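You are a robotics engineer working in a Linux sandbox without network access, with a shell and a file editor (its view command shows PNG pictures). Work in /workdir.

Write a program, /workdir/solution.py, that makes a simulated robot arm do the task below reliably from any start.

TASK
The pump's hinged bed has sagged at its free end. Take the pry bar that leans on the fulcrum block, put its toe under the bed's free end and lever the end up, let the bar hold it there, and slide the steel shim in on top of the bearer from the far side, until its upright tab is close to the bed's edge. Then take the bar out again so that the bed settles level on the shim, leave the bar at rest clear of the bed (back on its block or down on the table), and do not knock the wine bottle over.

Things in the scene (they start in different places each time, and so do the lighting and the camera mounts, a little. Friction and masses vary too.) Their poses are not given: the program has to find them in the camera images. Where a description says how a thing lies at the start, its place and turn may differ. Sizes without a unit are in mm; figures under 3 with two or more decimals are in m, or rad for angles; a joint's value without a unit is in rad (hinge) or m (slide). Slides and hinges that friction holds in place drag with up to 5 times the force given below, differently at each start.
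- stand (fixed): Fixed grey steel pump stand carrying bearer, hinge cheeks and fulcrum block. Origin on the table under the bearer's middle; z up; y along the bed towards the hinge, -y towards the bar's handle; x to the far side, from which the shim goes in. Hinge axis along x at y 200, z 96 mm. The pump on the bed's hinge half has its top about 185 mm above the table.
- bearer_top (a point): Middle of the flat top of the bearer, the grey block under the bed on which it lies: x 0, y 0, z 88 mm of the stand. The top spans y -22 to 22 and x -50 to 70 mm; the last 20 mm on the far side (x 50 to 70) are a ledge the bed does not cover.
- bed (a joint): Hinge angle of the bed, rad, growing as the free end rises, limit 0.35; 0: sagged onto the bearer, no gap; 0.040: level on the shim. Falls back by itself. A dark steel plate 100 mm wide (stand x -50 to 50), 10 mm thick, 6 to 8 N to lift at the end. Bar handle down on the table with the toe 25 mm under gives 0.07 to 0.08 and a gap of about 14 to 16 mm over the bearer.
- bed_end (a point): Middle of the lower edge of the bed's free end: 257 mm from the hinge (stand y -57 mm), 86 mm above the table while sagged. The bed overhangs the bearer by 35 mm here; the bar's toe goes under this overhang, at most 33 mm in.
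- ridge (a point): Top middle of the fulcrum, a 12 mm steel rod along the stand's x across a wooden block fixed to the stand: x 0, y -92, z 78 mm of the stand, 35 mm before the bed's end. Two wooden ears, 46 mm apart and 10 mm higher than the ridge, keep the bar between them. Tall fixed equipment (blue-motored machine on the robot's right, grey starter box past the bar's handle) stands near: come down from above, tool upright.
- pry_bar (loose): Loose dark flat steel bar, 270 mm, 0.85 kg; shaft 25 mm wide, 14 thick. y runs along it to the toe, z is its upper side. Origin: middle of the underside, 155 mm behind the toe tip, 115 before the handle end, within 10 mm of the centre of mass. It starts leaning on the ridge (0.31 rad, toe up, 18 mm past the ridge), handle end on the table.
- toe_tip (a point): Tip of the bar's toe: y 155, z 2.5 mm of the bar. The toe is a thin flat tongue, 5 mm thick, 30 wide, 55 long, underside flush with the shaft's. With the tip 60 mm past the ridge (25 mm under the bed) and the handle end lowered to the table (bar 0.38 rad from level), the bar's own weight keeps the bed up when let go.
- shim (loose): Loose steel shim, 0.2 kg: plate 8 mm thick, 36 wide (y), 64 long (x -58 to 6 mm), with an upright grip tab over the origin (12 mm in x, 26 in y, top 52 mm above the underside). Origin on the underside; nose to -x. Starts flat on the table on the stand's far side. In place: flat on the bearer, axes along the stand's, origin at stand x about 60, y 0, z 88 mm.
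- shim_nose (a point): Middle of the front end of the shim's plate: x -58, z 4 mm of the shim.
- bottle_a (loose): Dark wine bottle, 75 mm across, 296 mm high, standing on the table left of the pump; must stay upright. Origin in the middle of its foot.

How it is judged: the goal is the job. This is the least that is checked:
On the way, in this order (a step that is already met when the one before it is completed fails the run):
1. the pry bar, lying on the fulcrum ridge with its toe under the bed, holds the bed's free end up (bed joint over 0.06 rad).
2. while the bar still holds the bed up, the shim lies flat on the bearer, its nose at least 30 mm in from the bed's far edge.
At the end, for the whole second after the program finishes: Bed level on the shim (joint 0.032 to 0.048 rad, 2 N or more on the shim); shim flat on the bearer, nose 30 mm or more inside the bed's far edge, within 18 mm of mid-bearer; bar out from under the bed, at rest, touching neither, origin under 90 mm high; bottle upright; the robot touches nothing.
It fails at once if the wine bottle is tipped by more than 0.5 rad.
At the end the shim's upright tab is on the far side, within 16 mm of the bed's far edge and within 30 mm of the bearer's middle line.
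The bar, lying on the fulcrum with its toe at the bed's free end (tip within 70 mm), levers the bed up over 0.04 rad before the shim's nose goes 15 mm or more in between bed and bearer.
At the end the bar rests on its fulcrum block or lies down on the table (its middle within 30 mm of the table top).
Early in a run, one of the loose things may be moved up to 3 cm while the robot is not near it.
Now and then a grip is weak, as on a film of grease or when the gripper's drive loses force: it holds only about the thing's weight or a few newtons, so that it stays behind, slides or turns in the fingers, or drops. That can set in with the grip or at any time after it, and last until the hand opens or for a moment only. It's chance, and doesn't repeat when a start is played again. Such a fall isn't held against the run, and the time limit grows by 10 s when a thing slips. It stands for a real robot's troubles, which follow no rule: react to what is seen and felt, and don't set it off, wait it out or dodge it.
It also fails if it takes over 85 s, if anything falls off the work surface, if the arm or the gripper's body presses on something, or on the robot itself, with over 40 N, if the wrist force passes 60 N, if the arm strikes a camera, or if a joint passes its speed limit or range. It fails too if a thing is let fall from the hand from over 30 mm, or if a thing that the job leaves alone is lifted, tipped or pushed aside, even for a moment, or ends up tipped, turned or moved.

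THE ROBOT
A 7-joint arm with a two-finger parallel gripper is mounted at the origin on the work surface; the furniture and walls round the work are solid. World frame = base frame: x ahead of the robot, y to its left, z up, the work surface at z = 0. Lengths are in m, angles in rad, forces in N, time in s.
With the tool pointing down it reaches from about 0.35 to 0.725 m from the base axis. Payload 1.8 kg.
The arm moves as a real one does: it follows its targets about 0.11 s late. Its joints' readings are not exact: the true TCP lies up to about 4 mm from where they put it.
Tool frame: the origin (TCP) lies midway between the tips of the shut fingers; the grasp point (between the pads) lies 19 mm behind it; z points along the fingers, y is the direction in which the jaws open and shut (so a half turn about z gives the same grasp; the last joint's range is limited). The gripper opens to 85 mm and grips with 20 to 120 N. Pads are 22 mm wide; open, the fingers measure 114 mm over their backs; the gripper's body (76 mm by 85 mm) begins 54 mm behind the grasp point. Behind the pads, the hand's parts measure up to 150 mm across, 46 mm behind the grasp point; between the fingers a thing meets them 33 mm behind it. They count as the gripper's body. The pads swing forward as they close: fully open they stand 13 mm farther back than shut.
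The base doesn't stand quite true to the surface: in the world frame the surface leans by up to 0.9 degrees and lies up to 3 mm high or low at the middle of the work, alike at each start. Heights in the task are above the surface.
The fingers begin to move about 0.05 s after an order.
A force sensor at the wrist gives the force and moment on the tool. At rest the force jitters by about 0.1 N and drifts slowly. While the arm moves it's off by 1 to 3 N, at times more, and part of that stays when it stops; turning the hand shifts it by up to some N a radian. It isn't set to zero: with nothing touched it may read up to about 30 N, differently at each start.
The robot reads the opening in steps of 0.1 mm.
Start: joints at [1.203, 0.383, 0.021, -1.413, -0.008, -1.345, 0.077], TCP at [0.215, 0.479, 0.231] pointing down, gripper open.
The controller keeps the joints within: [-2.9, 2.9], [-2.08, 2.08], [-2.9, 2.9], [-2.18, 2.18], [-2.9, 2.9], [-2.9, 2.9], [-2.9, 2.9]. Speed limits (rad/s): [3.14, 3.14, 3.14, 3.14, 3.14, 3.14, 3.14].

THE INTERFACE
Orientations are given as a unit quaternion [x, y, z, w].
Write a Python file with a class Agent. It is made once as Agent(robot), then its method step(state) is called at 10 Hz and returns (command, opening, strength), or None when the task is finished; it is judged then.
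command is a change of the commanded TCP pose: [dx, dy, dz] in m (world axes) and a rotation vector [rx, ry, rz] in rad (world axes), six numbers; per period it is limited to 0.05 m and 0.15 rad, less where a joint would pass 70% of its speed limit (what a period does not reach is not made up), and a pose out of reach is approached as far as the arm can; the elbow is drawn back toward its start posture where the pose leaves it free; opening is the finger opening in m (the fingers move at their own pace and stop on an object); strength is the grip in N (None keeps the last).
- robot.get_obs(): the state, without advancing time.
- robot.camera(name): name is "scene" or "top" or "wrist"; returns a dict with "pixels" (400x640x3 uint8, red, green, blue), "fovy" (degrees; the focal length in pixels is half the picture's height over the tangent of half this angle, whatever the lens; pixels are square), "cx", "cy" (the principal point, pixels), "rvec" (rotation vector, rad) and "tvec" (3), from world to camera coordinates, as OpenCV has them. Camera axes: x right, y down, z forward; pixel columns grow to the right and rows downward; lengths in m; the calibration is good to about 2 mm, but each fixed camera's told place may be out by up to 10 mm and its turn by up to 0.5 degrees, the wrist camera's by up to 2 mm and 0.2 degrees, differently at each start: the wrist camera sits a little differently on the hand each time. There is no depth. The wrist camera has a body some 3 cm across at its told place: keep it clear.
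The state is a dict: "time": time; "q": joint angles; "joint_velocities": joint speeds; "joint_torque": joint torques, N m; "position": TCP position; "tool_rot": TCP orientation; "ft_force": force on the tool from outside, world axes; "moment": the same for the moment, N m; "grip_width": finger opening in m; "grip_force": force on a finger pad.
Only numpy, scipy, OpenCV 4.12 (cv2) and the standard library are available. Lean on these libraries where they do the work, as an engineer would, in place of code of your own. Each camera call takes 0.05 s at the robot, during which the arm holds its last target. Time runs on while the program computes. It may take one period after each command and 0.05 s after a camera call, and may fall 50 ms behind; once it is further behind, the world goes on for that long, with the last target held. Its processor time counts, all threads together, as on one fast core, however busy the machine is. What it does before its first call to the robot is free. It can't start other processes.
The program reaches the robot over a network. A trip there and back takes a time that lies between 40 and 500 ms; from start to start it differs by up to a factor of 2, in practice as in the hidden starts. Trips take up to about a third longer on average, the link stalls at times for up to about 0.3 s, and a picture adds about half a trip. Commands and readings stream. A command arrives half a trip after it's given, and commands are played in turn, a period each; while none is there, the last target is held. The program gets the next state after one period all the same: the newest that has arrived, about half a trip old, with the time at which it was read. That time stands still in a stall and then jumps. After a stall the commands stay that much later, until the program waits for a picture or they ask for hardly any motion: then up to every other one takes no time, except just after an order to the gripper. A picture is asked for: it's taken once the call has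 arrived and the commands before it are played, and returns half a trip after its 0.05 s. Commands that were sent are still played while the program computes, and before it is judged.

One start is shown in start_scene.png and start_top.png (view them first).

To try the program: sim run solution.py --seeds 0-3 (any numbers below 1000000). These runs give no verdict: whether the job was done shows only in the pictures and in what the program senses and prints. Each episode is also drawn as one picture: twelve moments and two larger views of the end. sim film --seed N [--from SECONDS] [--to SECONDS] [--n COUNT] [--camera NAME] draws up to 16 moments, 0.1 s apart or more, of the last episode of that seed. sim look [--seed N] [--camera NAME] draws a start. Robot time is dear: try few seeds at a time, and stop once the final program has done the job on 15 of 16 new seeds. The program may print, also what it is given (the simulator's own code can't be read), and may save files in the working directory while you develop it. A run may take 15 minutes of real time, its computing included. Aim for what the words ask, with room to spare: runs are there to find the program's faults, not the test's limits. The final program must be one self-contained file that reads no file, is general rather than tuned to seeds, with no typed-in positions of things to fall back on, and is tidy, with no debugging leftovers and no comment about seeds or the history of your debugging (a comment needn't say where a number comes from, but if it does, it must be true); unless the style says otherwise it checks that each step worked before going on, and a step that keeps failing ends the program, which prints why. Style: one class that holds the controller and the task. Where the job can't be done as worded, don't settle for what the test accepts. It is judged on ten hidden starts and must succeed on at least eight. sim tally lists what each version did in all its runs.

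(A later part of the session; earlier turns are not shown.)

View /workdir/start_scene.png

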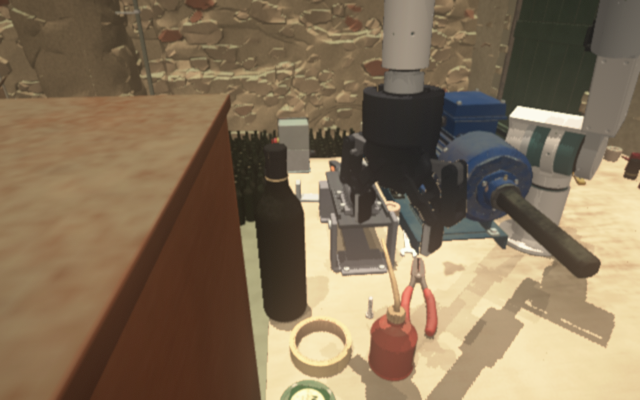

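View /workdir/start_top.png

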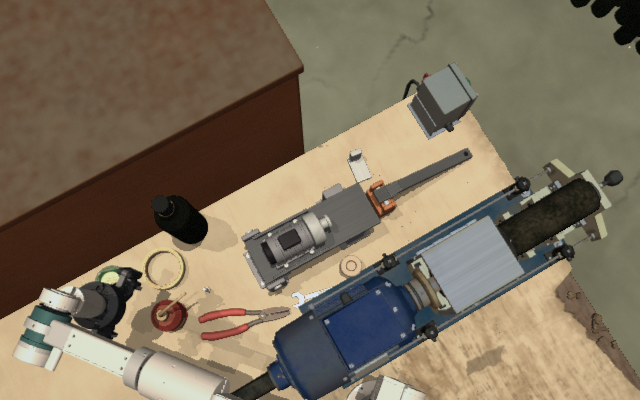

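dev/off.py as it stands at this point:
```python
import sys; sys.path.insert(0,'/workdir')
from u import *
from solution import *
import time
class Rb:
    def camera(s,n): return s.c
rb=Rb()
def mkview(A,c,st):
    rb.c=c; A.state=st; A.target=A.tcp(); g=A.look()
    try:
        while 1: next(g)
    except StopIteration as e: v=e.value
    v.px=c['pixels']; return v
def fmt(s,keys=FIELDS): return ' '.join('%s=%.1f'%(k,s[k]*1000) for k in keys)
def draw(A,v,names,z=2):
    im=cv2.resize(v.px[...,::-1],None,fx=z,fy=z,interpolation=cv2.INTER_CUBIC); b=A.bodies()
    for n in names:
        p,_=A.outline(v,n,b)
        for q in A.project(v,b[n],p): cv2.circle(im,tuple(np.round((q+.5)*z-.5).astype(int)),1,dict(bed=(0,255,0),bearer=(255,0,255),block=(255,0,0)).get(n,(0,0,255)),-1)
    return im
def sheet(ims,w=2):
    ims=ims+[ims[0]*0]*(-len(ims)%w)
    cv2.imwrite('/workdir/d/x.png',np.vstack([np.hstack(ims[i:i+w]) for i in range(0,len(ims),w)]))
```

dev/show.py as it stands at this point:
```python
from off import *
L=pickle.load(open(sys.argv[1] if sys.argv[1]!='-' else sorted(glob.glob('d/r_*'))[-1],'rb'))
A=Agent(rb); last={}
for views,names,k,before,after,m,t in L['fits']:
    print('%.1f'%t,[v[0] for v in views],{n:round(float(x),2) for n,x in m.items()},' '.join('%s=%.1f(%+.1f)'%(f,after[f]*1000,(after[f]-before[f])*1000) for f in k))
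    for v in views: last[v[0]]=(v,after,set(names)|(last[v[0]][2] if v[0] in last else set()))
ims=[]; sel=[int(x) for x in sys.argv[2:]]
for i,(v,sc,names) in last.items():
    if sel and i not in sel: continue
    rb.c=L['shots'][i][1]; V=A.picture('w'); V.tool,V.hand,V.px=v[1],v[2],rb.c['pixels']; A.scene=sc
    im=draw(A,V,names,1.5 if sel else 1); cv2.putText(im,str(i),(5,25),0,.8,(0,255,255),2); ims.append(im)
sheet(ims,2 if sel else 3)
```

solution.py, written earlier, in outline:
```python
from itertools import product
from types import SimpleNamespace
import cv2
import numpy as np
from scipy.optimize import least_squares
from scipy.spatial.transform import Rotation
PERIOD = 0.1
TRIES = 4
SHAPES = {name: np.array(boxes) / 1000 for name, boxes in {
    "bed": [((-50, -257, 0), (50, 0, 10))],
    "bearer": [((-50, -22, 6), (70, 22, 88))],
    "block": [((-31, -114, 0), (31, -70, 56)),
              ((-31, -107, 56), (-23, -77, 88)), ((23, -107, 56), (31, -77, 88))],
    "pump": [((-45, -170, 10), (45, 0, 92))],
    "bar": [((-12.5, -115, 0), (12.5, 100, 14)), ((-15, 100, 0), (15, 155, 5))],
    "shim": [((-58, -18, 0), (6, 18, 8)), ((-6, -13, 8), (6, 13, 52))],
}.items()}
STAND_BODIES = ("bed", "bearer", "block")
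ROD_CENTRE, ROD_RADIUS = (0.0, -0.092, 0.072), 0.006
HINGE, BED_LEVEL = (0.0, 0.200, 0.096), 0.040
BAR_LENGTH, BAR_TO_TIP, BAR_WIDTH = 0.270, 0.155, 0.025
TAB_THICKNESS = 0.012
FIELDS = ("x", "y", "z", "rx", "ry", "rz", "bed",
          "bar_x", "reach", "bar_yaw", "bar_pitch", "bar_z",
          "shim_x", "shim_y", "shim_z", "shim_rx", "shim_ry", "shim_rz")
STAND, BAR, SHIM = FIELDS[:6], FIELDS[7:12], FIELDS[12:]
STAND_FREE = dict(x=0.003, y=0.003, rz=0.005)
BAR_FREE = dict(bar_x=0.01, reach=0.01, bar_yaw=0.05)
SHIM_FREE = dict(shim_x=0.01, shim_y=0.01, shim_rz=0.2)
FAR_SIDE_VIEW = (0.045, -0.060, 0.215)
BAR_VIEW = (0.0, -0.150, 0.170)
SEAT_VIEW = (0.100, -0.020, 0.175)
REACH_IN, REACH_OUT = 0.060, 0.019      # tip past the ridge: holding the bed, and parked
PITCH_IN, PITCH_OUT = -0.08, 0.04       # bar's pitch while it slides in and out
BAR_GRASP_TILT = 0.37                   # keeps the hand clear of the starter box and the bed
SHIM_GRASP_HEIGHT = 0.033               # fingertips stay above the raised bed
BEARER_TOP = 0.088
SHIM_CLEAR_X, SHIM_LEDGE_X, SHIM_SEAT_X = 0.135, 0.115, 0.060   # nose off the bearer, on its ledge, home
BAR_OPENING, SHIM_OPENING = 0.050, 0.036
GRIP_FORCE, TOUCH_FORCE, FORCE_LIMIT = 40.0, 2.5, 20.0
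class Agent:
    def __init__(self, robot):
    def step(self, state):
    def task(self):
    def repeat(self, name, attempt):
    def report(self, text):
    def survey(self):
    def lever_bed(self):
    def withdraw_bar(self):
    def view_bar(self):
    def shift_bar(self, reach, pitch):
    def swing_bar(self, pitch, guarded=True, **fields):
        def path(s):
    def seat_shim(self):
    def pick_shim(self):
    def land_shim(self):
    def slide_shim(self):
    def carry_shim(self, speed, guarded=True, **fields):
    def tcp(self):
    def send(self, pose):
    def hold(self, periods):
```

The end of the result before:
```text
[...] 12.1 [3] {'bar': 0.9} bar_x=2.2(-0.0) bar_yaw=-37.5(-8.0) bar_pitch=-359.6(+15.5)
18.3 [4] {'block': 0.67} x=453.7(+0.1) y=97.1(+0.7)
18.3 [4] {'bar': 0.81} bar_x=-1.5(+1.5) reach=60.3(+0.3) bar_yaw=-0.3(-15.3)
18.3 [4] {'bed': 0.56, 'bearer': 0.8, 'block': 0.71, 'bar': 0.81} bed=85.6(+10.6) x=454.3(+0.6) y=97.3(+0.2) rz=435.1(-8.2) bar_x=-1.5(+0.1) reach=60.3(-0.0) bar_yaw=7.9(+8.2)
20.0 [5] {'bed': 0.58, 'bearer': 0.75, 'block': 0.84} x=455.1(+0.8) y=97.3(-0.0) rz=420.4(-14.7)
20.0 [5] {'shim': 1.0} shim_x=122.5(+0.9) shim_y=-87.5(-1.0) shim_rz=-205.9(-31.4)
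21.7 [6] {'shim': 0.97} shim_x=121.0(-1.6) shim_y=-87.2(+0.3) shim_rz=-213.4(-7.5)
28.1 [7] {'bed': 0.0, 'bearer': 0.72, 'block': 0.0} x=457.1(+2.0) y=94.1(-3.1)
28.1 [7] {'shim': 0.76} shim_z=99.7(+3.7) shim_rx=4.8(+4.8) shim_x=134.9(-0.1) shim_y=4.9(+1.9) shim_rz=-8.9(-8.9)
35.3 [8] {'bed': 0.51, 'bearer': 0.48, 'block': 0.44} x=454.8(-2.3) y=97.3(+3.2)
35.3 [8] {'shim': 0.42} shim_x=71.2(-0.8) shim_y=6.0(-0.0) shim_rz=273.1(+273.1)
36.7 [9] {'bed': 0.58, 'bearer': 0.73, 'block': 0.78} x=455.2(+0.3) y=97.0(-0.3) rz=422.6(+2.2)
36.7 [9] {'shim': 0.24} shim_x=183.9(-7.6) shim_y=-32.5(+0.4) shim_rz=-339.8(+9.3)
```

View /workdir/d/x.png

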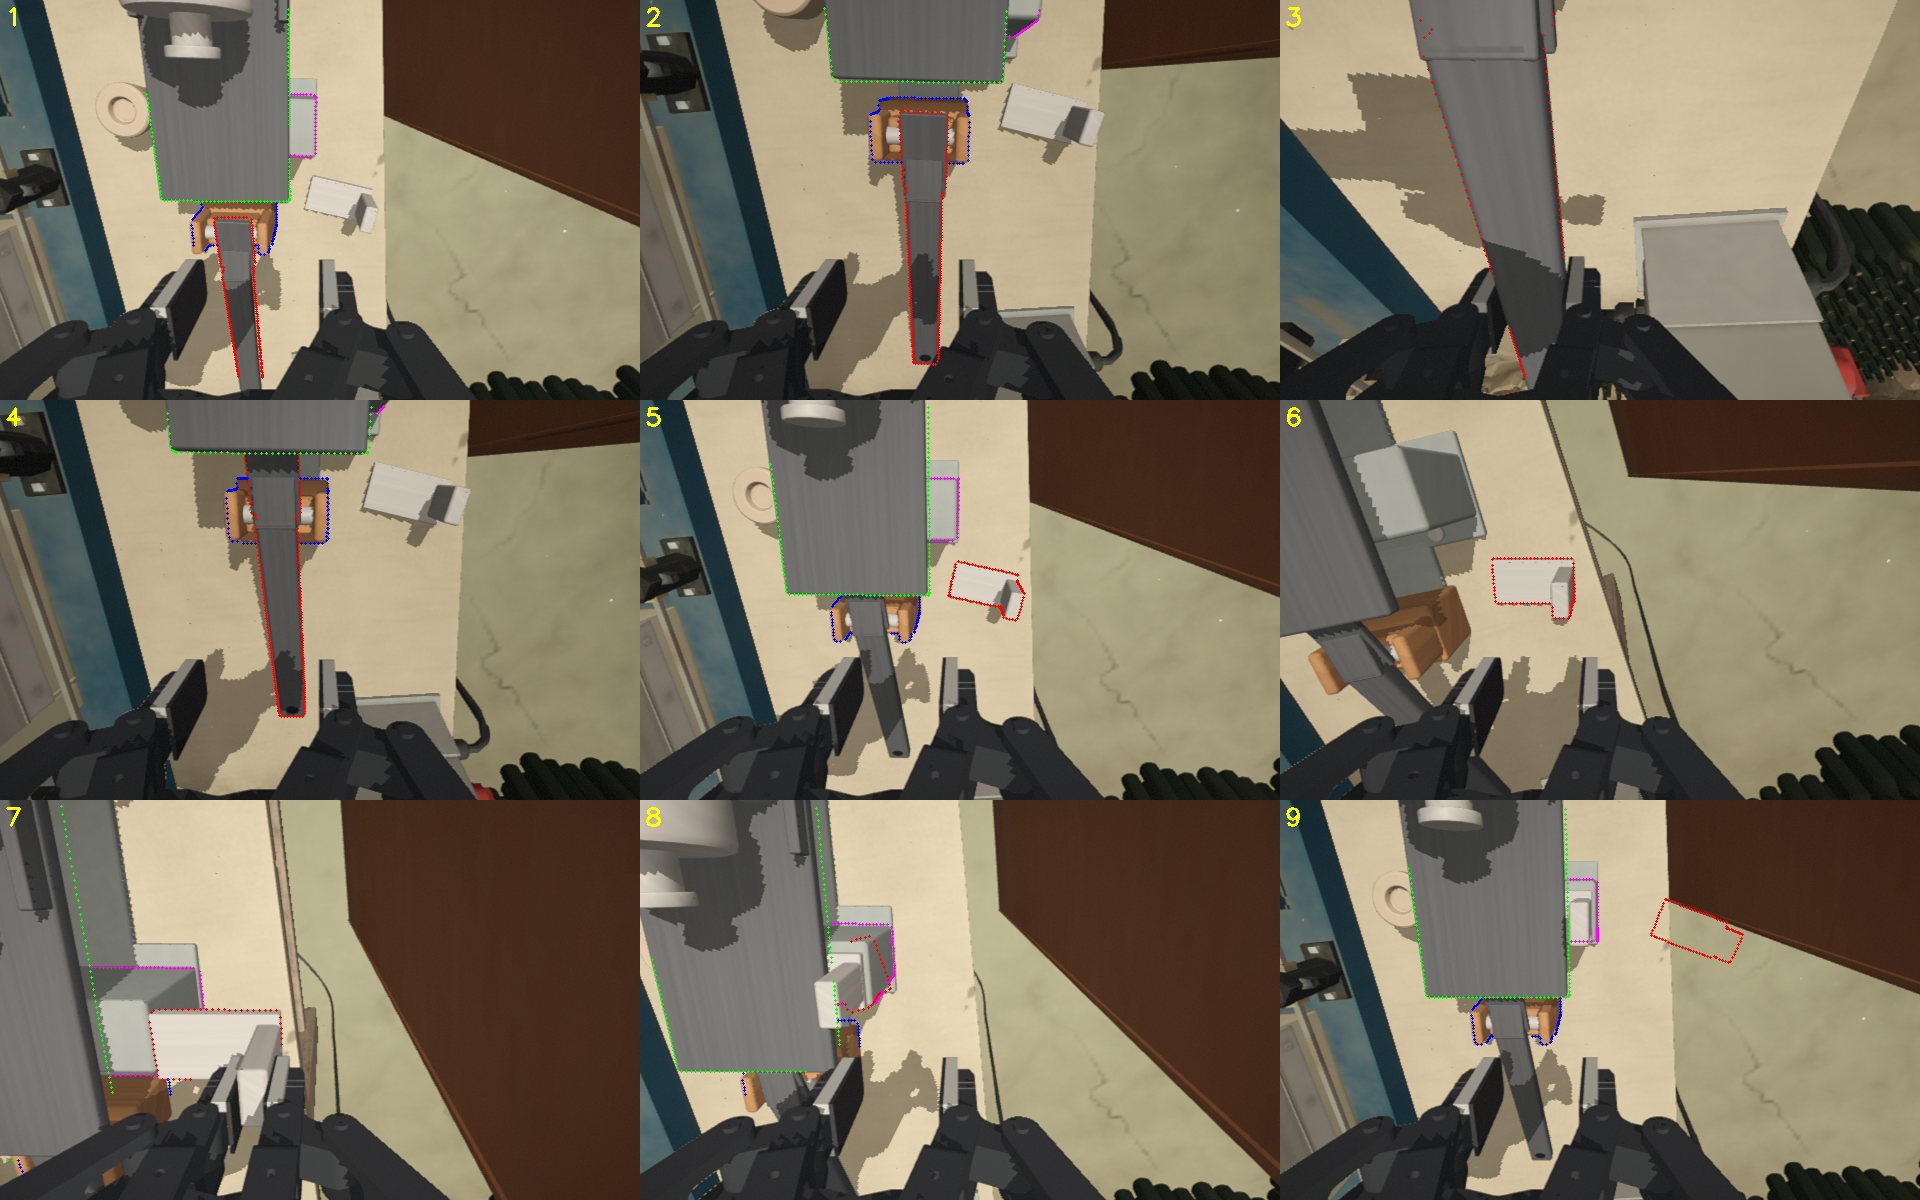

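```bash
cd /workdir; cat > dev/cal.py <<'E'
from off import *
import solution
files=sorted(glob.glob('d/r_*'))
# straightness of long edges
for f in files[:4]:
    L=pickle.load(open(f,'rb'))
    for i in (1,2,5):
        c=L['shots'][i][1]; im=cv2.GaussianBlur(c['pixels'].astype('f4'),(0,0),.7)
        w=np.log((im[...,0]+8)/(im[...,2]+8)); g=np.abs(cv2.Sobel(w,-1,1,0))
        blue=w<-.15
        pts=[]
        for y in range(5,300):
            xs=np.nonzero(blue[y,:260])[0]
            if len(xs): pts.append((y,xs.max()+0.))
        p=np.array(pts); ok=np.ones(len(p),bool)
        for _ in range(6):
            co=np.polyfit(p[ok,0],p[ok,1],2); r=np.polyval(co,p[:,0])-p[:,1]; ok=np.abs(r)<max(1,1.5*np.median(np.abs(r)))
        print(i,ok.sum(),p[ok,0].min(),p[ok,0].max(),'x',np.polyval(co,150).round(),'sag over 300px',(co[0]*150**2).round(2),c['fovy'],c['cx'],c['cy'])
E
python3 dev/cal.py; python3 dev/show.py $(ls d/r_* | tail -2 | head -1) 7 8 9 10 11 2 >/dev/null
```

View /workdir/d/x.png

```text
1 223 5.0 281.0 x 123.0 sag over 300px -0.13 58.190294209031855 316.85401832410105 198.56181180490879
2 183 60.0 277.0 x 164.0 sag over 300px -44.6 58.190294209031855 316.85401832410105 198.56181180490879
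5 220 5.0 280.0 x 127.0 sag over 300px -0.16 58.190294209031855 316.85401832410105 198.56181180490879
1 186 30.0 299.0 x 115.0 sag over 300px -3.49 58.190294209031855 316.85401832410105 198.56181180490879
2 268 5.0 272.0 x 143.0 sag over 300px 0.31 58.190294209031855 316.85401832410105 198.56181180490879
5 185 19.0 299.0 x 108.0 sag over 300px -3.42 58.190294209031855 316.85401832410105 198.56181180490879
1 271 25.0 299.0 x 105.0 sag over 300px -1.96 58.190294209031855 316.85401832410105 198.56181180490879
2 295 5.0 299.0 x 123.0 sag over 300px -1.77 58.190294209031855 316.85401832410105 198.56181180490879
5 295 5.0 299.0 x 100.0 sag over 300px -1.23 58.190294209031855 316.85401832410105 198.56181180490879
1 295 5.0 299.0 x 81.0 sag over 300px 0.06 58.190294209031855 316.85401832410105 198.56181180490879
2 295 5.0 299.0 x 109.0 sag over 300px 0.15 58.190294209031855 316.85401832410105 198.56181180490879
5 295 5.0 299.0 x 85.0 sag over 300px 0.1 58.190294209031855 316.85401832410105 198.56181180490879
```

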